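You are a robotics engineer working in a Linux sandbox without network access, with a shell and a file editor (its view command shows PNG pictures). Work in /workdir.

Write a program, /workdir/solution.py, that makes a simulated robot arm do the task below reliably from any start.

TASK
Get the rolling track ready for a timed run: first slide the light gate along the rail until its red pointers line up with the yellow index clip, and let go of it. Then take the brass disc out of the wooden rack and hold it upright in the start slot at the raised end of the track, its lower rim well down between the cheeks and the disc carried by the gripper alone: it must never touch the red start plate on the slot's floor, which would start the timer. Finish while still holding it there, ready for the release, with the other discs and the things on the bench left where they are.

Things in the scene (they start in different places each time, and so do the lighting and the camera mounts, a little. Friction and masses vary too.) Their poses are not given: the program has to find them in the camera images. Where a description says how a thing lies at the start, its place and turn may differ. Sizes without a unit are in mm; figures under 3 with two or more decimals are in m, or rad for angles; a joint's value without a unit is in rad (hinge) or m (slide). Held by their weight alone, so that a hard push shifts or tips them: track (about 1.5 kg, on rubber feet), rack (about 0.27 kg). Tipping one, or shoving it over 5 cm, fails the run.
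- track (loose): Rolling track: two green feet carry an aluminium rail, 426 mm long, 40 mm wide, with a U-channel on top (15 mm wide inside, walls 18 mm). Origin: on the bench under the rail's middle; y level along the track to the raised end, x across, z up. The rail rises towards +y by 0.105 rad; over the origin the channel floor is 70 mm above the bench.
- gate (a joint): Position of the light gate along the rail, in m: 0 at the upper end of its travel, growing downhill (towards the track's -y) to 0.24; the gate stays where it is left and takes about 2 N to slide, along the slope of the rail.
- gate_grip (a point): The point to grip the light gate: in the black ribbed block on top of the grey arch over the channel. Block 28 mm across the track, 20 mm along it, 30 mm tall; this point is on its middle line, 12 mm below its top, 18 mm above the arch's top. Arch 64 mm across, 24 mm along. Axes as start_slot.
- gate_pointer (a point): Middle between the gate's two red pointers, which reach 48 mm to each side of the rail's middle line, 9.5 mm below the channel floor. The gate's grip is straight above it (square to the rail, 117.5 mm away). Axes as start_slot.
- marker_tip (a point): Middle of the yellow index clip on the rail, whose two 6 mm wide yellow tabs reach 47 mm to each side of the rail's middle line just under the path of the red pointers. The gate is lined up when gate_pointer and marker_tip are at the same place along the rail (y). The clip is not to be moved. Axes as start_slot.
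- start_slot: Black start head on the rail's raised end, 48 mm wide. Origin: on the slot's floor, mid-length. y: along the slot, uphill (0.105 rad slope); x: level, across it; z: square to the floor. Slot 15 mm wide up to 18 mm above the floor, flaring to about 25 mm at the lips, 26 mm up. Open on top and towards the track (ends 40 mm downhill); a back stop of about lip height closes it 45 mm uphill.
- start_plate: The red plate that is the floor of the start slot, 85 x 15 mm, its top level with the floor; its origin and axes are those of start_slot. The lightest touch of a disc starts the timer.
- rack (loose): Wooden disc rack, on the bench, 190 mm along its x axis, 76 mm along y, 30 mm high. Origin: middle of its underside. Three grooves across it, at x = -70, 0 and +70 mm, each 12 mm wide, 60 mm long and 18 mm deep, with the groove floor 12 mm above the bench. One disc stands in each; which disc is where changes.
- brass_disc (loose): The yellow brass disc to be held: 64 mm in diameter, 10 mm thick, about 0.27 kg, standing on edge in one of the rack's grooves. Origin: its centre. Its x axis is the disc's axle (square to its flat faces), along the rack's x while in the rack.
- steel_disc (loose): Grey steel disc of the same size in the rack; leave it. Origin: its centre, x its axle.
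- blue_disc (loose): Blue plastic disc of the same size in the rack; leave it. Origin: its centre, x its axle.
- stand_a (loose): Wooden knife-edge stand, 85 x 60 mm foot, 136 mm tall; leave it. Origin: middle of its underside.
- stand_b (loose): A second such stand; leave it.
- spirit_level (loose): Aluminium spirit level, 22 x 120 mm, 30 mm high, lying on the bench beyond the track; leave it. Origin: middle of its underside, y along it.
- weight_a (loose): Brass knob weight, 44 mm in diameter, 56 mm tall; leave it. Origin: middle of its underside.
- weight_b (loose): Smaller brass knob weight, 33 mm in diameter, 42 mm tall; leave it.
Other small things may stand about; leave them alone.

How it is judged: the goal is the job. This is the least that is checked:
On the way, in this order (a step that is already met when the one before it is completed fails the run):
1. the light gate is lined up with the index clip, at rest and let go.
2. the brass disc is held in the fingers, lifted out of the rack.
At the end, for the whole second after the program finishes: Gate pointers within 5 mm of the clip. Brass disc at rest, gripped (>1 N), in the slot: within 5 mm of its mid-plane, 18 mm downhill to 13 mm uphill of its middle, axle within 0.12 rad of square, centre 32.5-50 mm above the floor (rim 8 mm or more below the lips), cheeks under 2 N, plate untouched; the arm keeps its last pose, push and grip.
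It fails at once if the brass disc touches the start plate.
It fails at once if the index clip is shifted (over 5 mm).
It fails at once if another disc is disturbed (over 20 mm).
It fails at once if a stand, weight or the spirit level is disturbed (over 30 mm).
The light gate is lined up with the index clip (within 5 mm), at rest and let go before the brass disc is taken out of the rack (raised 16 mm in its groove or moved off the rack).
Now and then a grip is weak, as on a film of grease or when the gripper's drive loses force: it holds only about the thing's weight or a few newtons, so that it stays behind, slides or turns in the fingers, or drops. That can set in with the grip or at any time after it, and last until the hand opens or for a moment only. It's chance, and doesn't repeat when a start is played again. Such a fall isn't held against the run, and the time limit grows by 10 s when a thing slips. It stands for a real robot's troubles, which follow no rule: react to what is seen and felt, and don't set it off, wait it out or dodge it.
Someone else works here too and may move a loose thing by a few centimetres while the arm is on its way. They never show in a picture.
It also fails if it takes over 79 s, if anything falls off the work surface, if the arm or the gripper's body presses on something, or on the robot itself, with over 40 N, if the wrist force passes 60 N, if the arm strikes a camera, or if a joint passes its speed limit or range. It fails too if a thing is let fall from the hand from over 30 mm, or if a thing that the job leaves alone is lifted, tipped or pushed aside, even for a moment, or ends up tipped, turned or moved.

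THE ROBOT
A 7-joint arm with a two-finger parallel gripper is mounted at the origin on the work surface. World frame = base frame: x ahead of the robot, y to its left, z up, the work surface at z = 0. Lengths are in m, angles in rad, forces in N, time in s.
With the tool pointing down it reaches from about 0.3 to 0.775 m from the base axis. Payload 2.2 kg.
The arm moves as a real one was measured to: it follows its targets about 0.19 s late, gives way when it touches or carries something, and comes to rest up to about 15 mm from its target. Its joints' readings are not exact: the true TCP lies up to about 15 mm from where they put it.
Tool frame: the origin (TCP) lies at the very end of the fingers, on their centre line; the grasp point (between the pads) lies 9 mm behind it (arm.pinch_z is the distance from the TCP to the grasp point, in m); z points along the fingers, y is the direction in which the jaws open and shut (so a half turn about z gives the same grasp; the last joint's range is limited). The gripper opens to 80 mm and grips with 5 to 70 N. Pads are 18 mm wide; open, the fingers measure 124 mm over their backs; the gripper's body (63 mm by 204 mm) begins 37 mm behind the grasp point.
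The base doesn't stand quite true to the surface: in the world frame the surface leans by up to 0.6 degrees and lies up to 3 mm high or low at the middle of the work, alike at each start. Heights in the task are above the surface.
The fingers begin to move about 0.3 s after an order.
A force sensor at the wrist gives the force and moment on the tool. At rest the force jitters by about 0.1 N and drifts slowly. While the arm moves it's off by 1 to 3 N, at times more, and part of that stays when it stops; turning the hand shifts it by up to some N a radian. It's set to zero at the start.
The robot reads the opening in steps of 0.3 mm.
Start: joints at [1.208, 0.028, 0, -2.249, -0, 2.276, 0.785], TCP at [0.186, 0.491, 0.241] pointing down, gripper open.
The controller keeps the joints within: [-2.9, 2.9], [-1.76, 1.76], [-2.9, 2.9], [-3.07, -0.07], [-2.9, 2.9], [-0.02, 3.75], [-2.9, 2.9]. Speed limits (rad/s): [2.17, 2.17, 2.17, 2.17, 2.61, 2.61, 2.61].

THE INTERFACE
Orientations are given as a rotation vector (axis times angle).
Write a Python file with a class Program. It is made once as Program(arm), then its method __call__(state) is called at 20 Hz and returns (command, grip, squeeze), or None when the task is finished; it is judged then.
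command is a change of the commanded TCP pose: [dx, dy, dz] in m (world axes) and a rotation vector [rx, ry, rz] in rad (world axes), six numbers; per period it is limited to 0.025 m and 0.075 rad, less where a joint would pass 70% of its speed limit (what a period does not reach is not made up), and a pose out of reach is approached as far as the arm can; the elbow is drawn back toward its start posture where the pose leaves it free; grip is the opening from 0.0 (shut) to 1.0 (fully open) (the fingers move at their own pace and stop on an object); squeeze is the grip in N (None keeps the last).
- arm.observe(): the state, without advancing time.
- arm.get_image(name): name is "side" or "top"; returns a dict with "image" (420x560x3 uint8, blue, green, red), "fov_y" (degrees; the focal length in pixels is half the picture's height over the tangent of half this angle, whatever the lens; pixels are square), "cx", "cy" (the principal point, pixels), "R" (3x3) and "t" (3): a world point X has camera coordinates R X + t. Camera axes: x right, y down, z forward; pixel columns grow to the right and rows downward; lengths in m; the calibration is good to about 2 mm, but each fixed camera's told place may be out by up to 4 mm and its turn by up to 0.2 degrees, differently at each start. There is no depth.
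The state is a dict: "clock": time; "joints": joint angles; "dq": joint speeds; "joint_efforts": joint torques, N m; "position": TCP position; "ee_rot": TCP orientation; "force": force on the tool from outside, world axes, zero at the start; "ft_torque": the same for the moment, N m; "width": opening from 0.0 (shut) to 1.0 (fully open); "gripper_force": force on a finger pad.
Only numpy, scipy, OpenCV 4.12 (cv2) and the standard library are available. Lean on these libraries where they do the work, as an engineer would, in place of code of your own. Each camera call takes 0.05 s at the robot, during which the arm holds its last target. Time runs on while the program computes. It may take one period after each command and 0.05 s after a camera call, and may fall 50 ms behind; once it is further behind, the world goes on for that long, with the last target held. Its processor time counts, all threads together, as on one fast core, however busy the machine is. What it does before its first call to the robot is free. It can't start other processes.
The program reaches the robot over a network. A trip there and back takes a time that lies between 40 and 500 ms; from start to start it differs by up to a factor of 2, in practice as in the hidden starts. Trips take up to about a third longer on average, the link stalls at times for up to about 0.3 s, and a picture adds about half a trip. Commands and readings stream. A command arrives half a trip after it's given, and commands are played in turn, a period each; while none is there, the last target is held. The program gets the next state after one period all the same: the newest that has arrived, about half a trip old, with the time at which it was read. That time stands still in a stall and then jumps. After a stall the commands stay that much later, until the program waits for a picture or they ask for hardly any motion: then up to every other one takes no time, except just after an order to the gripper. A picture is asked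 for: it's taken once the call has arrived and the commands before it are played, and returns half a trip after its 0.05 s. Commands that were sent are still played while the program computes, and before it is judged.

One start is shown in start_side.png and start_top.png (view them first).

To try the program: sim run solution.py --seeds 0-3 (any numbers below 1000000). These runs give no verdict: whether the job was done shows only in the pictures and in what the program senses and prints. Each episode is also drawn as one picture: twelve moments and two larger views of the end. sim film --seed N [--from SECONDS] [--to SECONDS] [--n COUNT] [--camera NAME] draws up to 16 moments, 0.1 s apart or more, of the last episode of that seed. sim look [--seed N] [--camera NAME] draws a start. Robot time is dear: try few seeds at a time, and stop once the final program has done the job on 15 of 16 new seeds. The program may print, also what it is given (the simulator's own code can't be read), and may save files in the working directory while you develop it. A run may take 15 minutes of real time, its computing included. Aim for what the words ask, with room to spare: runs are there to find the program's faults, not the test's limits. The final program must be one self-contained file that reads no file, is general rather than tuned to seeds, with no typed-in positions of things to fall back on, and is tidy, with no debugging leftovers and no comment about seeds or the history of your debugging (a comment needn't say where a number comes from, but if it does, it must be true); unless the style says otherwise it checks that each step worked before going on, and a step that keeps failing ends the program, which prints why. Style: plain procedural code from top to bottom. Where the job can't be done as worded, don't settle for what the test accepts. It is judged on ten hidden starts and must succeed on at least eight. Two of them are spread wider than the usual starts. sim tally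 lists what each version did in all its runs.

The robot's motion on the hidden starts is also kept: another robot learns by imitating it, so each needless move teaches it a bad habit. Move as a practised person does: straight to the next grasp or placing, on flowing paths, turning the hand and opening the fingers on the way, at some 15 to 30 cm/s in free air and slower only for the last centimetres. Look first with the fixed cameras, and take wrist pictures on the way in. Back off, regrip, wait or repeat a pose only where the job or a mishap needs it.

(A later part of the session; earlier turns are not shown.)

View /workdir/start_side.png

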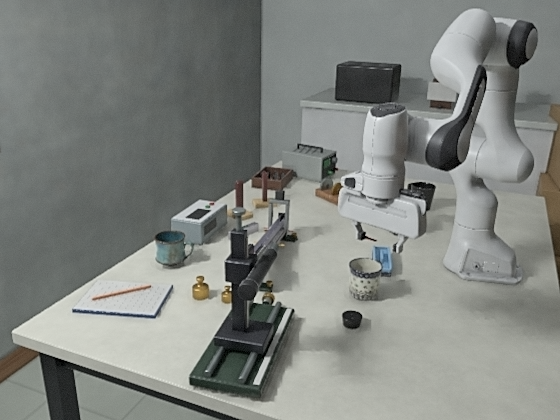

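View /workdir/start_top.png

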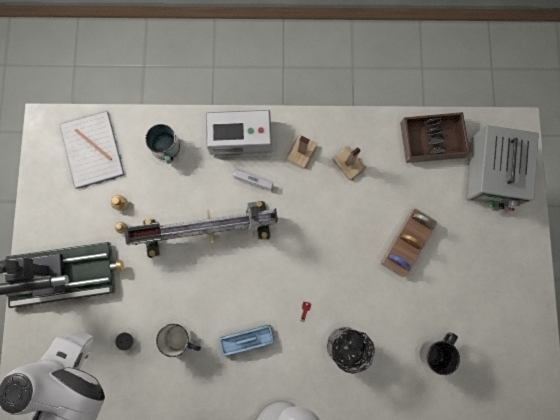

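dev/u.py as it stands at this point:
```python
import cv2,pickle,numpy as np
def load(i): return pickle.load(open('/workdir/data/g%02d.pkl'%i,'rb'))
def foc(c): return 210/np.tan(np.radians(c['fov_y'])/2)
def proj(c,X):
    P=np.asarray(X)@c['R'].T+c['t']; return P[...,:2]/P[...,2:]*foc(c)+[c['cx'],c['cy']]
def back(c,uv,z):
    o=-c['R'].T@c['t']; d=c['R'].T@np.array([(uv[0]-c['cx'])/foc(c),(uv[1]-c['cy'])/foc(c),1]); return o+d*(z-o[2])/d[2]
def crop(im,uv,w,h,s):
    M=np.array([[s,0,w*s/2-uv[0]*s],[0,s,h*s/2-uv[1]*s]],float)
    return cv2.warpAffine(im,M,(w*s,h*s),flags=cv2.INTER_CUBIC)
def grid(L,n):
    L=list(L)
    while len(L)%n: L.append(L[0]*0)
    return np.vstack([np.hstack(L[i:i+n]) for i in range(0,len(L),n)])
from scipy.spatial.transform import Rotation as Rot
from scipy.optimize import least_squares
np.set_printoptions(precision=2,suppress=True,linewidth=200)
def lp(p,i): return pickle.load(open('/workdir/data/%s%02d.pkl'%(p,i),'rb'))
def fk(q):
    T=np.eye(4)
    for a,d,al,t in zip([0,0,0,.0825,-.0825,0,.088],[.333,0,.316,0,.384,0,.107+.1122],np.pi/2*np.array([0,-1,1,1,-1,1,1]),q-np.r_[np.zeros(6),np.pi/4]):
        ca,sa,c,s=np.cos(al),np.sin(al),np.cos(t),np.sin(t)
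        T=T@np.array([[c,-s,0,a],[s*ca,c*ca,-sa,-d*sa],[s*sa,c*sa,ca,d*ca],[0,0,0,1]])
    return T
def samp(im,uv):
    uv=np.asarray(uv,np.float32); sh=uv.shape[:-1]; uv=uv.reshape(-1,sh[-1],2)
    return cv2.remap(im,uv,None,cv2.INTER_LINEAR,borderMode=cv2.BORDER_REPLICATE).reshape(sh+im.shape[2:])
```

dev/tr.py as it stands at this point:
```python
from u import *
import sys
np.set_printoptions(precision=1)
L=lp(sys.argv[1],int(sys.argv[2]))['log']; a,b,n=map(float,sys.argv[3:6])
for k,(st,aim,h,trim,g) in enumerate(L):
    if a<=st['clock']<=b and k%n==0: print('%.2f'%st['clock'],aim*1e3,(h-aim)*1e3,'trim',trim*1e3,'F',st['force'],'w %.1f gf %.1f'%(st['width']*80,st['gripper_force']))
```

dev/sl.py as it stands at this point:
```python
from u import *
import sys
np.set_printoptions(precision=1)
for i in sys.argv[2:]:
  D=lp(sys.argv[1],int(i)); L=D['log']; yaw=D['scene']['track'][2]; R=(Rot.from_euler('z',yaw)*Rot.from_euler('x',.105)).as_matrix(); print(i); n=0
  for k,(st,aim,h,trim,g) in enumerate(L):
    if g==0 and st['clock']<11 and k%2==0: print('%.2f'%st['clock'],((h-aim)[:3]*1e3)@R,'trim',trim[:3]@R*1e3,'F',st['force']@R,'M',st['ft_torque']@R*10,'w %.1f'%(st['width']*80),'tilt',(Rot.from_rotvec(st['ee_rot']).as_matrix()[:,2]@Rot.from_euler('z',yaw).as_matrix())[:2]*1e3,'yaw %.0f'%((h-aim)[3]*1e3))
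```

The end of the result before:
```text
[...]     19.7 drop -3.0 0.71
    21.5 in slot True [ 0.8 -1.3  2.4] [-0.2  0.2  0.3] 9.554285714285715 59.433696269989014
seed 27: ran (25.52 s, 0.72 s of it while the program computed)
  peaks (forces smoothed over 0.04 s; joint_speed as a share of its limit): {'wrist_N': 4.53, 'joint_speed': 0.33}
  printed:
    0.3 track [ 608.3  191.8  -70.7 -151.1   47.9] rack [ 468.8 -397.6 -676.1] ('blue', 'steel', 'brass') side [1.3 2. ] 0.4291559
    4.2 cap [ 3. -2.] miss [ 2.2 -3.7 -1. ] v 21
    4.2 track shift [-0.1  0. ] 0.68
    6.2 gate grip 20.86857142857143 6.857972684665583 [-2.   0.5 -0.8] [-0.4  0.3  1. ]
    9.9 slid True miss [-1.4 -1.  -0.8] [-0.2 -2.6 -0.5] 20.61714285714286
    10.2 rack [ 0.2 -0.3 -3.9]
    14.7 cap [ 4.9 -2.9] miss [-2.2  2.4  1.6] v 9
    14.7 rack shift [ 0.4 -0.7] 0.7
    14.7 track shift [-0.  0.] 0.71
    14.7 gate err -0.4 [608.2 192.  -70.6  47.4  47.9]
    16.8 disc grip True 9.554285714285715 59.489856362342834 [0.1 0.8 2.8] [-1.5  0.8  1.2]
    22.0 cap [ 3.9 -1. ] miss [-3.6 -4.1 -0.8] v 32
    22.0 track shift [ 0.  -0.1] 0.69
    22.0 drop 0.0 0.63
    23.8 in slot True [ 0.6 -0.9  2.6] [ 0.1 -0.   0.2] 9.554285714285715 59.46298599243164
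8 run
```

```bash
cd /workdir; cat > dev/t7.py <<'E'
from u import *
import sys; sys.path.insert(0,'/workdir/dev')
import part_vis; from part_vis import *
part_vis.note=lambda *a:None
def case(i,pre='r'):
    D=lp(pre,i); c,st,k=[(c,st,k) for n,c,st,k in D['pics'] if n=='side'][-2]; v=make_view(c,st['joints']); v.centre+=D['scene']['side_shift']
    s,a,h,_,_=D['log'][k+8]; cen=st['position']+(h[:3]-s['position'])-D['scene']['hang']*UP
    return D,c,v,cen,h[3]
if __name__=='__main__':
  L=[]
  for i in (14,19,22,23,24,25,26,21):
    D,c,v,cen,yaw=case(i); uv=project(v,cen); o=np.int32((project(v,cen+DISC@turn(yaw).T)-uv+[25,30])*9)
    for im in (c['image'],cv2.merge([np.uint8(brassiness(v)*255)]*3)):
        im=crop(im,uv,50,60,9); cv2.polylines(im,[cv2.convexHull(o)],True,(0,255,0)); L.append(im)
    print(i,find_drop(v,cen,yaw))
  cv2.imwrite('/tmp/a.png',grid(L,4))
E
python3 dev/t7.py; python3 dev/tr.py r 21 19.5 23 2 | cut -c1-170; python3 - <<'E'
import sys; sys.path.insert(0,'dev')
from u import *
for i in range(20,28):
    L=lp('r',i)['log']; F=np.array([l[0]['force'] for l in L]); k=np.linalg.norm(F,axis=1).argmax(); print(i,L[k][0]['clock'],F[k],L[k][0]['width']*80)
E
```

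View /tmp/a.png

```text
14 -0.006
19 -0.0035
22 -0.008
23 -0.006
19.83 [ 506.7  299.3  186.8 -166.4] [-1.5 -1.3  0.8  9.4] trim [ 0.2  0.1  0.1 -0.8] F [ 0.2 -0.  -2.5] w 9.8 gf 41.7
19.93 [ 506.7  299.3  180.2 -166.4] [-1.4 -1.5  7.4  9.1] trim [ 0.3  0.3  0.1 -1.3] F [ 0.3 -0.2 -2.7] w 9.8 gf 41.7
20.03 [ 506.7  299.3  171.4 -166.4] [-1.2 -1.8 16.2  8.4] trim [ 0.4  0.4  0.1 -1.8] F [ 0.3 -0.2 -2.6] w 9.8 gf 41.7
20.13 [ 506.7  299.3  162.4 -166.4] [-0.7 -2.2 25.1  7.8] trim [ 0.5  0.6  0.1 -2.3] F [-0.  -0.3 -2.4] w 9.8 gf 41.7
20.23 [ 506.7  299.3  154.6 -166.4] [-0.2 -2.2 31.5  7.5] trim [ 0.5  0.7  0.1 -2.8] F [ 0.1 -0.2 -2. ] w 9.8 gf 41.7
20.33 [ 506.7  299.3  149.  -166.4] [-0.2 -2.2 32.   7.6] trim [ 0.5  0.9  0.1 -3.2] F [ 0.3  0.  -2.2] w 9.8 gf 41.7
20.43 [ 506.7  299.3  144.8 -166.4] [-0.5 -2.1 28.5  7.7] trim [ 0.6  1.1  0.1 -3.7] F [ 0.3 -0.1 -2.9] w 9.8 gf 41.7
20.53 [ 506.7  299.3  140.8 -166.4] [-0.9 -2.1 22.2  7.7] trim [ 0.6  1.3  0.1 -4.1] F [ 0.2 -0.2 -2.7] w 9.8 gf 41.7
20.63 [ 506.7  299.3  136.8 -166.4] [-1.  -2.  17.9  7.5] trim [ 0.7  1.4  0.1 -4.6] F [ 0.6 -0.5 -2.9] w 9.8 gf 41.7
20.73 [ 506.7  299.3  132.8 -166.4] [-0.8 -1.8 16.   7.3] trim [ 0.8  1.6  0.1 -5. ] F [ 0.3 -0.2 -3.1] w 9.8 gf 41.7
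20.83 [ 506.7  299.3  128.9 -166.4] [-0.6 -1.6 15.8  7.1] trim [ 0.9  1.7  0.1 -5.5] F [ 0.4  0.3 -2.8] w 9.8 gf 41.7
20.93 [ 506.7  299.3  125.8 -166.4] [-0.3 -1.4 15.6  6.8] trim [ 0.9  1.8  0.1 -5.9] F [ 0.5 -0.2 -2.8] w 9.8 gf 41.7
21.03 [ 506.7  299.3  124.5 -166.4] [-0.1 -1.2 13.6  6.6] trim [ 0.9  1.9  0.1 -6.3] F [ 0.2  0.5 -2.4] w 9.8 gf 41.7
21.13 [ 506.7  299.3  124.4 -166.4] [ 0.1 -1.1 10.2  6.5] trim [ 0.9  2.   0.1 -6.7] F [ 0.4  0.4 -2.3] w 9.8 gf 41.7
21.23 [ 506.7  299.3  124.4 -166.4] [ 0.1 -1.1  6.7  6.4] trim [ 0.9  2.1  0.1 -7. ] F [ 0.6  0.4 -2.6] w 9.8 gf 41.7
21.33 [ 506.7  299.3  124.4 -166.4] [ 0.1 -1.1  4.1  6.4] trim [ 0.9  2.2  0.1 -7.4] F [ 0.4 -0.1 -2.8] w 9.8 gf 41.7
21.43 [ 506.7  299.3  124.4 -166.4] [ 0.1 -1.2  2.8  6.5] trim [ 0.9  2.3  0.1 -7.8] F [-0.1  0.1 -2.8] w 9.8 gf 41.7
20 6.9417 [-5.33 -4.03  5.09] 20.86857142857143
21 16.5667 [-1.41 -0.49 -4.78] 9.805714285714286
22 8.0917 [-6.69 -3.    3.83] 20.61714285714286
23 5.6917 [-2.4  -3.06  2.98] 21.12
24 6.7083 [-3.73 -2.82  3.77] 20.86857142857143
25 7.2667 [-6.34 -2.62  4.1 ] 20.61714285714286
26 6.7583 [-5.64 -3.8   3.66] 20.86857142857143
27 17.5583 [-0.53  1.17 -4.37] 9.554285714285715
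Traceback (most recent call last):
  File "/workdir/dev/t7.py", line 12, in <module>
    D,c,v,cen,yaw=case(i); uv=project(v,cen); o=np.int32((project(v,cen+DISC@turn(yaw).T)-uv+[25,30])*9)
                  ~~~~^^^
  File "/workdir/dev/t7.py", line 7, in case
    s,a,h,_,_=D['log'][k+8]; cen=st['position']+(h[:3]-s['position'])-D['scene']['hang']*UP
              ~~~~~~~~^^^^^
IndexError: list index out of range
```

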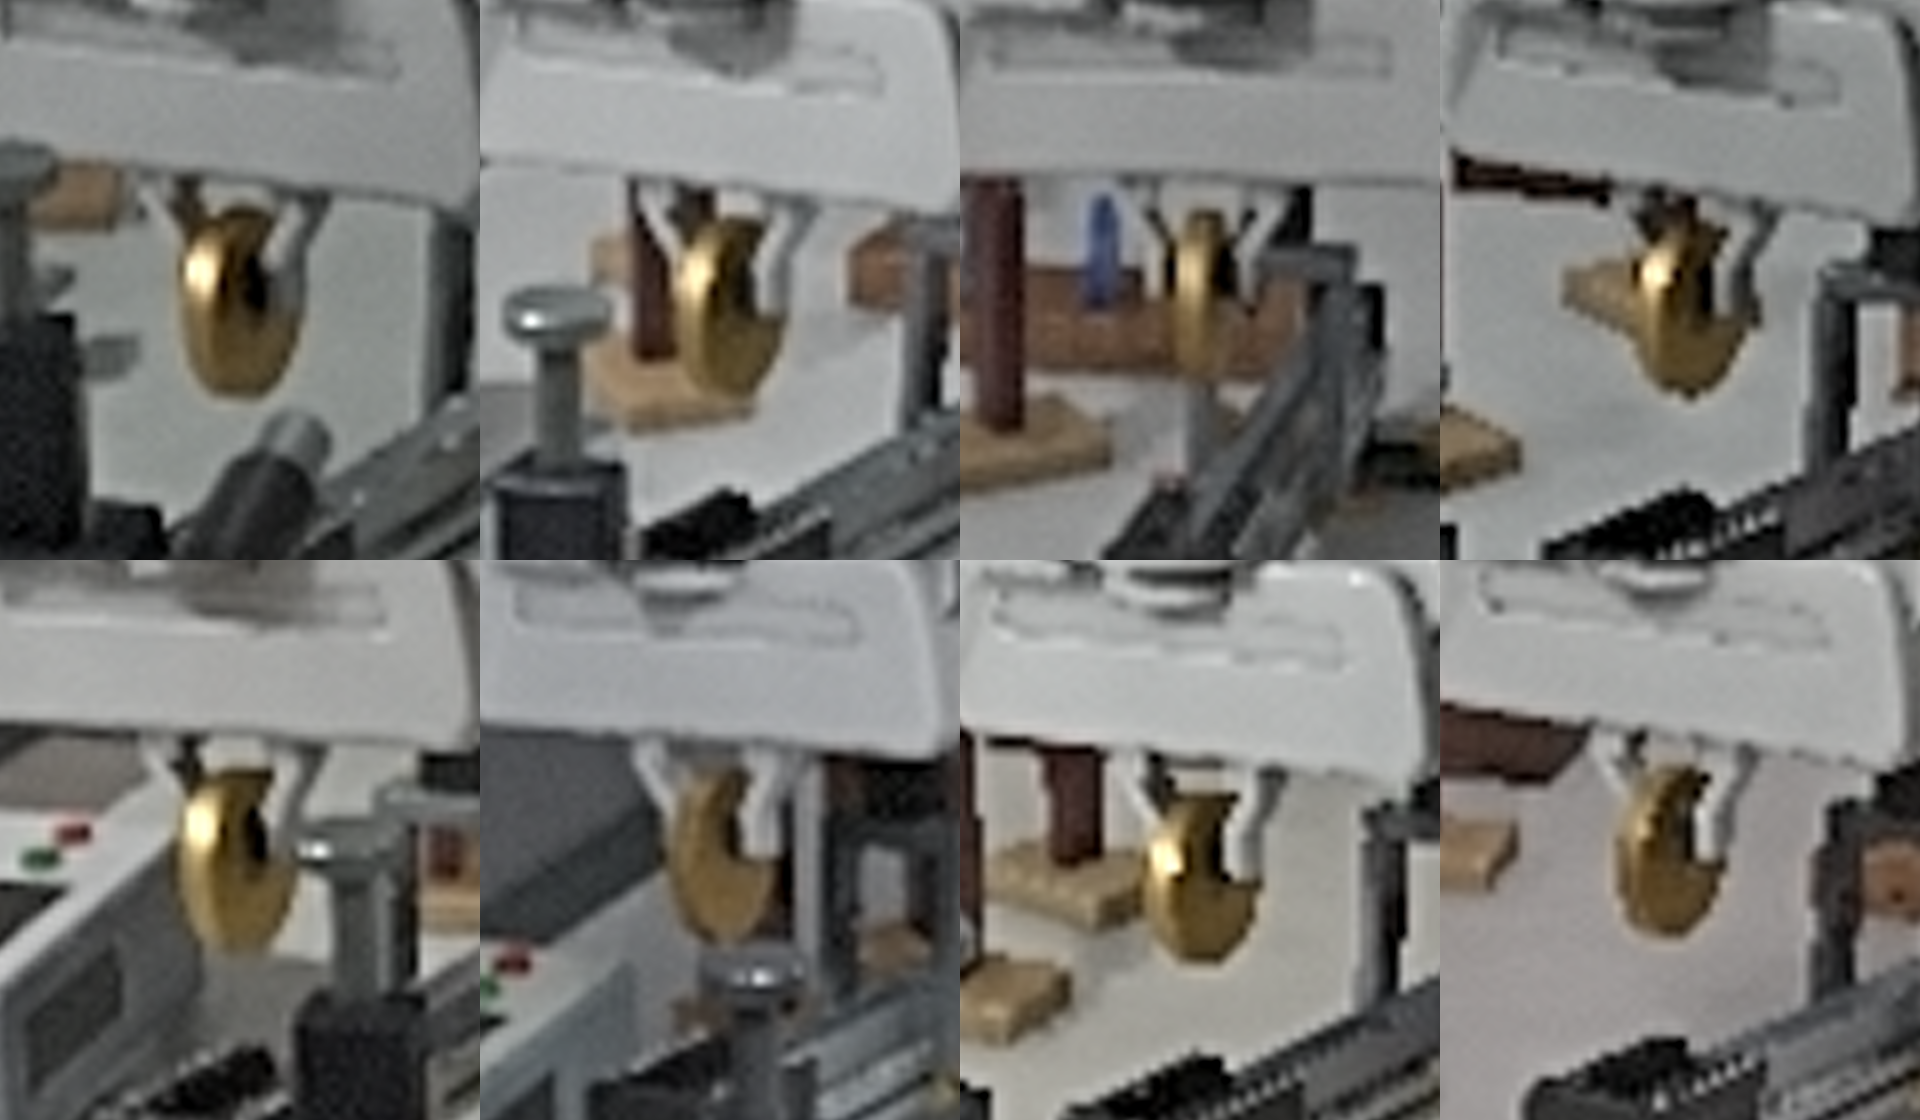

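```bash
cd /workdir; sed -i "s/D\['log'\]\[k+8\]/D['log'][k:k+9][-1]/" dev/t7.py; python3 dev/t7.py;  python3 dev/tr.py r 21 15.5 17.6 2 | cut -c1-170; python3 dev/sl.py r 22 20 25| cut -c1-125
```

View /tmp/a.png

```text
14 -0.006
19 -0.0035
22 -0.008
23 -0.006
15.52 [ 629.4 -161.    40.5  183.5] [-0.4  0.1  3.3 -3.4] trim [ 4.6 -1.4 -1.3  6.6] F [ 0.3  0.1 -0.1] w 33.9 gf 0.0
15.62 [ 629.4 -161.    40.5  183.5] [-0.4  0.1  3.2 -3.3] trim [ 4.7 -1.4 -1.5  6.7] F [0.2 0.1 0.1] w 24.1 gf 0.0
15.72 [ 629.4 -161.    40.5  183.5] [-0.4  0.1  3.  -3.1] trim [ 4.7 -1.4 -1.8  6.9] F [-0.7  0.1  1.4] w 14.3 gf 1.0
15.82 [ 629.4 -161.    40.8  183.5] [-0.3 -0.   2.6 -2.7] trim [ 4.7 -1.4 -2.   7.1] F [-0.3  0.5  0.6] w 9.6 gf 59.4
15.91 [ 629.4 -161.    42.6  183.5] [-0.3 -0.   0.8 -2.7] trim [ 4.8 -1.4 -2.1  7.3] F [-0.2  0.3  0.9] w 9.6 gf 59.4
16.02 [ 629.4 -161.    47.2  183.5] [-0.3 -0.1 -3.7 -1.9] trim [ 4.8 -1.4 -2.1  7.4] F [-0.9  0.4  0. ] w 9.8 gf 43.0
16.11 [ 629.4 -161.    55.4  183.5] [ -0.3  -0.2 -12.   -1.3] trim [ 4.8 -1.4 -2.1  7.5] F [-0.8  0.4 -0.3] w 9.8 gf 41.7
16.22 [ 629.4 -161.    68.9  183.5] [ -0.2  -0.2 -25.3  -1. ] trim [ 4.5 -1.3 -1.9  7. ] F [-1.   0.4 -1.4] w 9.8 gf 41.7
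16.32 [ 629.4 -161.    88.1  183.5] [  0.   -0.3 -44.4  -1. ] trim [ 3.9 -1.1 -1.7  6. ] F [-1.   0.1 -3.1] w 9.8 gf 41.7
16.42 [ 629.4 -161.   112.4  183.5] [  1.1  -0.8 -67.2  -1.1] trim [ 3.3 -1.  -1.5  5.2] F [-1.2  0.1 -4.2] w 9.8 gf 41.7
16.52 [ 629.3 -160.8  138.8  183.3] [  3.1  -1.7 -87.5  -1.2] trim [ 2.9 -0.8 -1.3  4.5] F [-1.4 -0.4 -4.5] w 9.8 gf 41.7
16.62 [ 628.6 -157.9  163.8  180.6] [  5.1  -4.9 -99.3   1. ] trim [ 2.5 -0.7 -1.1  3.9] F [-0.4 -0.  -4.5] w 9.8 gf 41.7
16.72 [ 626.1 -148.8  184.   172. ] [ 10.1 -14.4 -97.9   9.7] trim [ 2.2 -0.6 -0.9  3.4] F [-0.2 -0.4 -3.4] w 9.8 gf 41.7
16.82 [ 621.6 -131.9  198.4  155.8] [ 16.5 -31.4 -84.6  25.9] trim [ 1.9 -0.5 -0.8  2.9] F [-0.3  0.3 -2.5] w 9.8 gf 41.7
16.92 [ 615.6 -109.2  208.6  134.3] [ 22.8 -52.8 -65.5  48.6] trim [ 1.6 -0.5 -0.7  2.5] F [ 0.8 -0.7 -3.1] w 9.8 gf 41.7
17.02 [609.  -84.6 217.3 110.9] [ 28.6 -73.  -47.6  73.4] trim [ 1.4 -0.4 -0.6  2.2] F [-0.2 -0.9 -1.4] w 9.8 gf 41.7
17.12 [602.4 -59.9 225.9  87.4] [ 33.8 -87.4 -35.6  87.3] trim [ 1.2 -0.4 -0.5  1.9] F [ 0.7 -1.7 -1. ] w 9.8 gf 41.7
17.22 [595.8 -35.2 234.6  64. ] [ 37.3 -93.  -31.1  94.2] trim [ 1.  -0.3 -0.5  1.6] F [ 0.2 -1.2 -1.6] w 9.8 gf 41.7
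17.32 [589.2 -10.4 242.8  40.8] [ 39.2 -91.8 -31.4  97.9] trim [ 0.9 -0.3 -0.4  1.4] F [ 0.3 -0.9 -3.5] w 9.8 gf 41.7
17.42 [582.6  14.7 249.4  19. ] [ 40.  -88.1 -31.5  99. ] trim [ 0.8 -0.2 -0.3  1.2] F [-0.5  0.3 -3.3] w 9.8 gf 41.7
17.52 [575.8  40.1 253.3  -0.7] [ 40.  -85.4 -28.3  96.8] trim [ 0.7 -0.2 -0.3  1.1] F [ 0.4  0.2 -2.8] w 9.8 gf 41.7
22
5.94 [-2.2  2.2  3.5] trim [2.4 0.4 0.1] F [ 0.1  0.5 -0.5] M [-0.  -0.1  0.1] w 48.0 tilt [-9.9  9.4] yaw 5
6.03 [-2.2  1.8  0.6] trim [2.4 0.4 0.1] F [-0.3  0.3 -0.5] M [-0.1 -0.   0.1] w 48.0 tilt [-11.2   9.1] yaw 5
6.06 [-2.2  1.7  0.1] trim [2.4 0.4 0.1] F [-0.5  0.2 -0.4] M [-0.1 -0.   0.1] w 48.0 tilt [-11.4   9.1] yaw 5
6.24 [-2.1  1.2 -0.4] trim [2.4 0.4 0.1] F [-0.2  0.3  0.1] M [-0.1 -0.2  0.1] w 48.0 tilt [-11.2   9.1] yaw 3
6.34 [-2.   1.  -0.5] trim [2.4 0.4 0.1] F [-0.   0.4  0.2] M [-0.1 -0.1  0.2] w 48.0 tilt [-11.3   9.1] yaw 3
6.44 [-1.8  0.9 -0.6] trim [2.4 0.4 0.1] F [-0.1  0.5  0.3] M [-0.1 -0.1  0.2] w 48.0 tilt [-11.3   9. ] yaw 3
6.54 [-1.7  0.8 -0.7] trim [2.4 0.4 0.1] F [-0.3  0.3  0.2] M [-0.1 -0.2  0.1] w 47.5 tilt [-11.3   9. ] yaw 2
6.64 [-1.6  0.8 -0.8] trim [2.4 0.4 0.1] F [0.  0.5 0.2] M [-0.1 -0.   0.2] w 40.5 tilt [-11.4   8.9] yaw 2
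6.74 [-1.5  0.8 -0.9] trim [2.4 0.4 0.1] F [-0.4  0.6  0.3] M [-0.1 -0.1  0.2] w 30.7 tilt [-11.5   8.9] yaw 2
6.84 [-1.4 -0.2 -0.8] trim [2.4 0.4 0.1] F [-0.4 -1.8  0.7] M [-4.1  0.8  0.1] w 20.9 tilt [-11.5   7. ] yaw 2
6.94 [-1.3 -2.1 -0.8] trim [2.4 0.5 0.1] F [-1.8  0.3  1.9] M [0.3 3.4 0.2] w 20.6 tilt [-11.4   8.3] yaw 2
7.03 [-1.3 -7.6 -0.8] trim [2.4 0.5 0.1] F [-2.5  0.3  2.2] M [ 0.3  4.6 -0. ] w 20.6 tilt [-11.5   8.4] yaw 2
7.14 [ -1.3 -16.9  -0.8] trim [2.4 0.6 0.1] F [-2.2  0.3  2.2] M [0.3 4.4 0.1] w 20.6 tilt [-11.7   8.3] yaw 2
7.24 [ -1.3 -27.7  -0.7] trim [2.4 0.6 0.1] F [-1.9 -0.9  2.1] M [-2.2  4.2  0.1] w 20.6 tilt [-11.8   8.1] yaw 1
7.33 [ -1.3 -38.7  -0.7] trim [2.4 0.6 0.1] F [-1.8 -1.9  2.2] M [-3.9  3.6  0.3] w 20.6 tilt [-12.3   6.2] yaw 1
7.44 [ -1.1 -48.6  -0.6] trim [2.4 0.6 0.1] F [-3.4 -2.2  2. ] M [-4.3  6.2  0.2] w 20.6 tilt [-12.5   4.8] yaw -0
7.54 [ -0.7 -56.1  -0.5] trim [2.4 0.6 0.1] F [-6.4 -2.6  3.6] M [-4.9 12.   0. ] w 20.6 tilt [-12.1   4.2] yaw -0
7.64 [  0.1 -60.3  -0.3] trim [2.4 0.6 0.1] F [-6.  -2.3  2.9] M [-5.1 13.1  0.4] w 20.6 tilt [-10.9   5.1] yaw -0
7.74 [  0.9 -61.8  -0.1] trim [2.4 0.6 0.1] F [-5.9 -1.8  3.3] M [-5.4 13.1  0.2] w 20.6 tilt [-9.6  6.3] yaw 0
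7.84 [  1.5 -61.7   0. ] trim [2.4 0.6 0.1] F [-5.9 -1.8  3.8] M [-5.4 13.3  0.2] w 20.6 tilt [-8.5  6.8] yaw 1
7.94 [  1.8 -60.8   0.1] trim [2.4 0.6 0.1] F [-6.1 -2.2  3.8] M [-5.3 13.2 -0.1] w 20.6 tilt [-7.4  6.9] yaw 1
8.04 [  2.  -59.9   0.1] trim [2.4 0.5 0.1] F [-6.1 -1.9  4.1] M [-5.2 13.4 -0. ] w 20.6 tilt [-6.2  7. ] yaw 1
8.14 [  2.2 -58.7   0.1] trim [2.4 0.6 0.1] F [-6.2 -2.   3.7] M [-5.2 13.3  0. ] w 20.6 tilt [-4.9  7.1] yaw 2
8.24 [  2.3 -55.7   0.1] trim [2.4 0.5 0.1] F [-5.7 -2.1  4.1] M [-5.2 13.3 -0. ] w 20.6 tilt [-3.5  7.3] yaw 2
8.33 [  2.1 -51.2  -0. ] trim [2.4 0.4 0.1] F [-5.5 -2.1  3.2] M [-5.2 13.  -0.1] w 20.6 tilt [-3.   7.6] yaw 2
8.44 [  1.6 -42.7  -0.3] trim [2.4 0.4 0.1] F [-5.8 -2.1  2.9] M [-5.4 12.5 -0.1] w 20.6 tilt [-2.6  8. ] yaw 1
8.54 [  1.  -33.4  -0.5] trim [2.4 0.4 0.1] F [-6.  -3.   3.6] M [-5.2 11.8 -0.3] w 20.6 tilt [-2.   8.4] yaw 1
8.64 [  0.3 -23.3  -0.8] trim [2.4 0.4 0.1] F [-5.  -1.5  3.3] M [-4.9 11.1 -0.4] w 20.6 tilt [-1.2  8.7] yaw 0
8.74 [ -0.4 -14.3  -1. ] trim [2.4 0.4 0.1] F [-5.7 -1.7  3.2] M [-4.4 10.6 -0.5] w 20.6 tilt [-0.4  9. ] yaw -0
8.84 [-0.8 -7.8 -1.2] trim [2.4 0.4 0.1] F [-3.6 -2.1  2.8] M [-4.1  6.7 -0.3] w 20.6 tilt [0.4 9.1] yaw -1
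8.94 [-0.9 -4.  -1.2] trim [2.4 0.4 0.1] F [-2.4 -1.4  1.5] M [-3.7  5.1 -0.1] w 20.6 tilt [1.3 9.2] yaw -1
9.04 [-0.9 -2.4 -1.2] trim [2.4 0.4 0.1] F [-2.2 -1.8  0.8] M [-3.7  4.3 -0.1] w 20.6 tilt [1.7 9.2] yaw -2
9.14 [-0.9 -2.3 -1.2] trim [2.4 0.5 0.1] F [-2.2 -1.6  1.1] M [-3.3  4.3 -0. ] w 20.6 tilt [1.7 9.2] yaw -2
9.24 [-0.9 -2.3 -1.2] trim [2.4 0.8 0.1] F [-2.2 -1.4  1. ] M [-3.3  4.2 -0. ] w 20.6 tilt [1.7 9.2] yaw -2
9.34 [-0.9 -2.3 -1.2] trim [2.4 1.2 0.1] F [-2.2 -1.6  1.2] M [-3.3  4.3  0. ] w 20.6 tilt [1.7 9.1] yaw -2
9.44 [-0.9 -2.3 -1.2] trim [2.4 1.5 0.1] F [-1.8 -1.6  1.1] M [-3.4  4.2  0. ] w 20.6 tilt [1.7 8.9] yaw -2
9.53 [-0.9 -2.2 -1.2] trim [2.4 1.9 0.1] F [-2.  -1.7  1. ] M [-3.5  4.2  0. ] w 20.6 tilt [1.8 8.6] yaw -2
9.64 [-0.9 -2.2 -1.2] trim [2.4 2.2 0.1] F [-1.9 -2.   1.1] M [-3.7  4.2  0. ] w 20.6 tilt [1.8 8.3] yaw -2
9.74 [-0.9 -2.  -1.2] trim [2.4 2.6 0.1] F [-2.  -1.8  1.1] M [-3.7  4.  -0. ] w 20.6 tilt [1.9 8.2] yaw -2
9.84 [-0.9 -1.7 -1.2] trim [2.4 2.8 0.1] F [-1.7 -1.8  0.9] M [-3.7  3.8  0. ] w 20.6 tilt [1.9 8.2] yaw -2
9.93 [-0.9 -1.3 -1.2] trim [2.4 3.1 0.1] F [-1.6 -1.6  0.7] M [-3.6  3.5 -0. ] w 20.6 tilt [2.  8.2] yaw -2
20
5.54 [0.8 0.1 2.3] trim [ 1.7  1.1 -0.3] F [ 1.  -0.2 -0.1] M [ 0.2 -0.3  0.2] w 48.0 tilt [-13.3 -15.9] yaw -3
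5.63 [ 0.7 -0.2  0.7] trim [ 1.7  1.1 -0.3] F [ 1.2 -0.   0. ] M [ 0.2 -0.3  0.3] w 48.0 tilt [-14.5 -16. ] yaw -3
5.74 [ 0.7 -0.2  0.6] trim [ 1.7  1.1 -0.3] F [ 1.1 -0.1  0.3] M [ 0.2 -0.2  0.3] w 48.0 tilt [-14.4 -15.1] yaw -3
5.84 [ 0.8 -0.2  0.5] trim [ 1.7  1.1 -0.3] F [ 1.3 -0.4  0. ] M [ 0.3 -0.3  0.3] w 48.0 tilt [-14.2 -14.2] yaw -4
5.94 [ 0.8 -0.2  0.4] trim [ 1.7  1.1 -0.3] F [ 0.8 -0.3  0.1] M [ 0.2 -0.2  0.3] w 44.0 tilt [-14.2 -13.4] yaw -4
6.04 [ 0.8 -0.1  0.3] trim [ 1.7  1.1 -0.3] F [ 1.  -0.2 -0. ] M [ 0.2 -0.3  0.3] w 34.7 tilt [-14.1 -12.6] yaw -4
6.14 [ 0.8 -0.   0.3] trim [ 1.7  1.1 -0.3] F [ 1.2 -0.2  0. ] M [ 0.2 -0.3  0.3] w 24.9 tilt [-14.1 -11.8] yaw -4
6.24 [ 0.8 -0.3  0.2] trim [ 1.7  1.1 -0.3] F [1.3 0.6 0.2] M [ 2.6 -0.4  0.6] w 21.1 tilt [-14.1 -11.1] yaw -3
6.34 [ 0.8 -3.7  0.1] trim [ 1.7  1.1 -0.3] F [ 0.4 -0.1  2. ] M [0.5 1.2 0.5] w 21.1 tilt [-14.  -10.3] yaw -3
6.44 [  0.9 -11.2   0.1] trim [ 1.7  1.1 -0.3] F [-0.1 -2.1  3.1] M [-3.6  2.4  0.5] w 21.1 tilt [-13.9  -9.7] yaw -3
6.54 [  0.9 -21.3   0.2] trim [ 1.7  1.1 -0.3] F [-0.4 -2.9  3.1] M [-5.   3.1  0.5] w 21.1 tilt [-13.8  -9. ] yaw -3
6.64 [  1.1 -30.1   0.2] trim [ 1.7  1.1 -0.3] F [-2.7 -3.1  3.7] M [-5.8  7.2 -0.5] w 21.1 tilt [-13.2  -8.1] yaw 1
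6.74 [  1.3 -35.5   0.2] trim [ 1.7  1.  -0.3] F [-4.8 -2.6  5.1] M [-6.1 12.1 -1.1] w 21.1 tilt [-12.2  -6.9] yaw 8
6.84 [  1.3 -37.7   0.2] trim [ 1.7  1.1 -0.3] F [-4.7 -3.1  4.9] M [-6.  11.6 -1.1] w 20.9 tilt [-10.6  -4.9] yaw 10
6.94 [  1.4 -38.1   0.2] trim [ 1.7  1.  -0.3] F [-5.4 -3.4  5.5] M [-6.1 12.4 -1. ] w 20.9 tilt [-8.6 -2.8] yaw 10
7.04 [  1.4 -37.9   0.1] trim [ 1.7  0.9 -0.3] F [-5.  -2.8  5.9] M [-6.1 12.9 -0.8] w 20.9 tilt [-6.4 -0.9] yaw 10
7.14 [  1.3 -37.3   0.1] trim [ 1.7  1.  -0.3] F [-3.7 -3.1  5. ] M [-6.2 10.6 -0.5] w 20.9 tilt [-4.2  0.7] yaw 11
7.24 [  1.1 -36.7   0.1] trim [ 1.7  1.  -0.3] F [-0.1 -2.7  3.1] M [-5.9  3.8  0.3] w 20.9 tilt [-2.   2.1] yaw 10
7.34 [  1.2 -35.6   0. ] trim [ 1.7  0.9 -0.3] F [-2.1 -2.4  4.3] M [-6.1  6.7  0.3] w 20.9 tilt [0.5 3.5] yaw 10
7.43 [  1.2 -33.3   0. ] trim [ 1.7  0.9 -0.3] F [-1.2 -2.7  4.5] M [-6.2  6.3  0.3] w 20.9 tilt [2.9 4.8] yaw 10
7.54 [  1.2 -26.7   0.1] trim [ 1.7  1.  -0.3] F [-0.  -2.8  1.8] M [-5.6  3.2  0.5] w 20.9 tilt [5.9 6.4] yaw 9
7.64 [  1.  -19.6   0.1] trim [ 1.7  0.9 -0.3] F [ 2.8 -2.8 -1.3] M [-4.6 -2.9  1. ] w 20.9 tilt [8.5 7.8] yaw 8
7.74 [  1.1 -12.6   0.1] trim [ 1.7  1.  -0.3] F [ 1.8 -2.3 -0.2] M [-4.6 -0.4  1. ] w 20.9 tilt [10.7  9. ] yaw 8
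7.84 [ 1.1 -7.1  0. ] trim [ 1.7  1.  -0.3] F [ 2.  -1.7 -0.4] M [-4.3 -0.5  1. ] w 20.9 tilt [12.3 10. ] yaw 7
7.94 [ 1.1 -3.7  0. ] trim [ 1.7  0.9 -0.3] F [ 1.5 -2.4  0.1] M [-4.3 -0.1  1.1] w 20.9 tilt [13.2 10.5] yaw 7
8.04 [ 1.1 -2.3  0. ] trim [ 1.7  0.9 -0.3] F [ 1.4 -2.1  0.2] M [-4.3  0.4  1.1] w 20.9 tilt [13.6 10.8] yaw 6
8.14 [ 1.1 -2.1  0. ] trim [ 1.7  0.9 -0.3] F [ 1.4 -2.2  0.5] M [-4.   0.3  1.2] w 20.9 tilt [13.6 10.8] yaw 6
8.24 [ 1.1 -2.1  0. ] trim [ 1.7  0.9 -0.3] F [ 1.7 -2.3  0.1] M [-4.1  0.4  1.3] w 20.9 tilt [13.6 10.8] yaw 5
8.34 [ 1.1 -2.1  0. ] trim [ 1.7  1.  -0.3] F [ 1.4 -2.3  0.4] M [-4.1  0.5  1.3] w 20.9 tilt [13.6 10.8] yaw 5
8.44 [ 1.1 -2.1  0. ] trim [ 1.7  1.3 -0.3] F [ 1.2 -2.3  0. ] M [-4.2  0.5  1.3] w 20.9 tilt [13.6 10.8] yaw 5
8.54 [ 1.2 -2.1  0. ] trim [ 1.7  1.6 -0.3] F [ 1.6 -2.6 -0. ] M [-4.2  0.2  1.3] w 20.9 tilt [13.7 10.8] yaw 5
8.64 [ 1.2 -2.   0. ] trim [ 1.7  1.9 -0.3] F [ 1.5 -2.4  0.3] M [-4.5  0.5  1.3] w 20.9 tilt [13.7 10.8] yaw 4
8.74 [ 1.1 -1.9  0. ] trim [ 1.7  2.3 -0.3] F [ 1.4 -2.3  0.1] M [-4.5  0.3  1.3] w 20.9 tilt [13.7 10.9] yaw 4
8.84 [ 1.2 -1.6  0. ] trim [ 1.7  2.5 -0.3] F [ 1.4 -2.5  0.3] M [-4.5  0.4  1.4] w 20.9 tilt [13.8 11. ] yaw 4
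8.94 [ 1.1 -1.2  0. ] trim [ 1.7  2.7 -0.3] F [ 1.3 -2.5  0.4] M [-4.5  0.4  1.4] w 20.9 tilt [13.9 11. ] yaw 3
25
5.62 [-2.9 -0.   1.6] trim [3.  0.2 0.1] F [-0.5  0.2 -0.2] M [-0.2 -0.2  0. ] w 48.0 tilt [-12.    2.3] yaw 9
5.72 [-2.9  0.2 -0.1] trim [3.  0.2 0.1] F [-0.   0.1  0.1] M [-0.2 -0.2 -0.1] w 48.0 tilt [-12.6   5. ] yaw 7
5.83 [-2.5  0.5 -0.1] trim [3.  0.2 0.1] F [-0.5  0.2  0.5] M [-0.3 -0.3 -0. ] w 48.0 tilt [-11.8   7.8] yaw 5
5.92 [-1.9  0.6  0.3] trim [3.  0.2 0.1] F [-0.5  0.6  0.2] M [-0.4 -0.2 -0.1] w 48.0 tilt [-10.9   8.9] yaw 4
6.03 [-1.5  0.6  0.4] trim [3.  0.2 0.1] F [-0.5  0.3  0.2] M [-0.3 -0.3 -0. ] w 47.5 tilt [-10.6   9.3] yaw 3
6.12 [-1.4  0.6  0.3] trim [3.  0.2 0.1] F [-0.6  0.4  0.2] M [-0.4 -0.3 -0.1] w 40.5 tilt [-10.8   9.3] yaw 3
6.22 [-1.4  0.6  0.1] trim [3.  0.2 0.1] F [-0.6  0.4  0.4] M [-0.4 -0.3  0. ] w 30.7 tilt [-11.1   9.3] yaw 2
6.33 [-1.3  1.1 -0.2] trim [3.  0.1 0.1] F [-0.7  2.4  0.2] M [ 3.5 -0.1 -0.1] w 20.9 tilt [-11.4  10.5] yaw 2
6.42 [-1.2 -0.5 -0.2] trim [ 3.  -0.   0.1] F [-2.4  0.9  2.1] M [ 1.6  4.2 -0.2] w 20.6 tilt [-11.5  10.1] yaw 2
6.52 [-1.1 -6.  -0.2] trim [ 3.  -0.   0.1] F [-3.2  0.9  3.5] M [ 1.8  6.2 -0.3] w 20.6 tilt [-11.6  10.3] yaw 2
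6.62 [ -1.2 -15.2  -0.2] trim [ 3.  -0.   0.1] F [-2.9 -1.   3. ] M [-1.8  5.3 -0.1] w 20.6 tilt [-11.9   9.4] yaw 2
6.72 [ -1.1 -26.   -0.1] trim [ 3.  -0.   0.1] F [-3. -2.  3.] M [-3.9  5.4  0. ] w 20.6 tilt [-12.2   7.2] yaw 1
6.81 [ -1.1 -36.1  -0.1] trim [ 3.  -0.   0.1] F [-3.4 -2.3  3.1] M [-4.3  6.   0.1] w 20.6 tilt [-12.3   6. ] yaw 0
6.92 [ -0.8 -41.6  -0.1] trim [3.  0.1 0.1] F [-5.7 -2.8  4. ] M [-4.8 10.7 -0.1] w 20.6 tilt [-11.7   5.7] yaw -0
7.03 [ -0.5 -43.8  -0. ] trim [3.  0.1 0.1] F [-6.  -3.   3.9] M [-4.8 12.3 -0.1] w 20.6 tilt [-10.6   6.9] yaw -0
7.12 [ -0.4 -43.7  -0. ] trim [3.  0.1 0.1] F [-6.  -2.5  3.9] M [-5.  12.7 -0.1] w 20.6 tilt [-9.4  8. ] yaw 0
7.22 [ -0.3 -38.1  -0.1] trim [3.  0.1 0.1] F [-5.  -2.6  4.6] M [-5.  12.7 -0.1] w 20.6 tilt [-7.9  8.5] yaw 1
7.33 [ -0.6 -30.8  -0.2] trim [3.  0.1 0.1] F [-5.2 -1.8  4.5] M [-4.8 12.  -0.2] w 20.6 tilt [-6.5  8.8] yaw 1
7.42 [ -0.7 -22.2  -0.3] trim [3.  0.2 0.1] F [-4.1 -2.4  3.3] M [-4.4  7.4  0.1] w 20.6 tilt [-4.8  9. ] yaw 2
7.52 [ -0.6 -14.7  -0.4] trim [3.  0.3 0.1] F [-4.1 -1.4  3.3] M [-4.1  8.5  0.1] w 20.6 tilt [-3.2  9.1] yaw 2
7.61 [-0.6 -8.6 -0.4] trim [3.  0.2 0.1] F [-4.  -2.   3.5] M [-3.8  8.9  0.1] w 20.6 tilt [-1.9  9.2] yaw 2
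7.72 [-0.5 -3.9 -0.5] trim [3.  0.2 0.1] F [-4.  -1.5  3.6] M [-3.7  9.   0.2] w 20.6 tilt [-0.9  9.3] yaw 2
7.83 [-0.5 -2.3 -0.5] trim [3.  0.2 0.1] F [-4.1 -1.9  3.7] M [-3.8  9.2  0.3] w 20.6 tilt [-0.6  9.2] yaw 2
7.92 [-0.5 -2.  -0.5] trim [3.  0.2 0.1] F [-4.3 -1.8  3.9] M [-3.8  9.3  0.3] w 20.6 tilt [-0.5  8.7] yaw 2
8.03 [-0.5 -2.  -0.5] trim [3.  0.2 0.1] F [-4.2 -2.   3.9] M [-3.8  9.2  0.3] w 20.6 tilt [-0.5  8.1] yaw 1
8.12 [-0.5 -1.9 -0.5] trim [3.  0.4 0.1] F [-4.  -1.7  3.8] M [-3.7  9.2  0.3] w 20.6 tilt [-0.4  7.6] yaw 1
8.21 [-0.5 -1.7 -0.5] trim [3.  0.7 0.1] F [-3.9 -1.7  3.8] M [-3.7  8.4  0.2] w 20.6 tilt [-0.3  7.2] yaw 1
8.32 [-0.5 -1.4 -0.5] trim [3.  0.9 0.1] F [-3.8 -1.7  3.6] M [-3.7  8.4  0.2] w 20.6 tilt [-0.3  6.8] yaw 1
Traceback (most recent call last):
  File "/workdir/dev/t7.py", line 12, in <module>
    D,c,v,cen,yaw=case(i); uv=project(v,cen); o=np.int32((project(v,cen+DISC@turn(yaw).T)-uv+[25,30])*9)
                  ~~~~^^^
  File "/workdir/dev/t7.py", line 7, in case
    s,a,h,_,_=D['log'][k:k+9][-1]; cen=st['position']+(h[:3]-s['position'])-D['scene']['hang']*UP
              ~~~~~~~~~~~~~~~^^^^
IndexError: list index out of range
```

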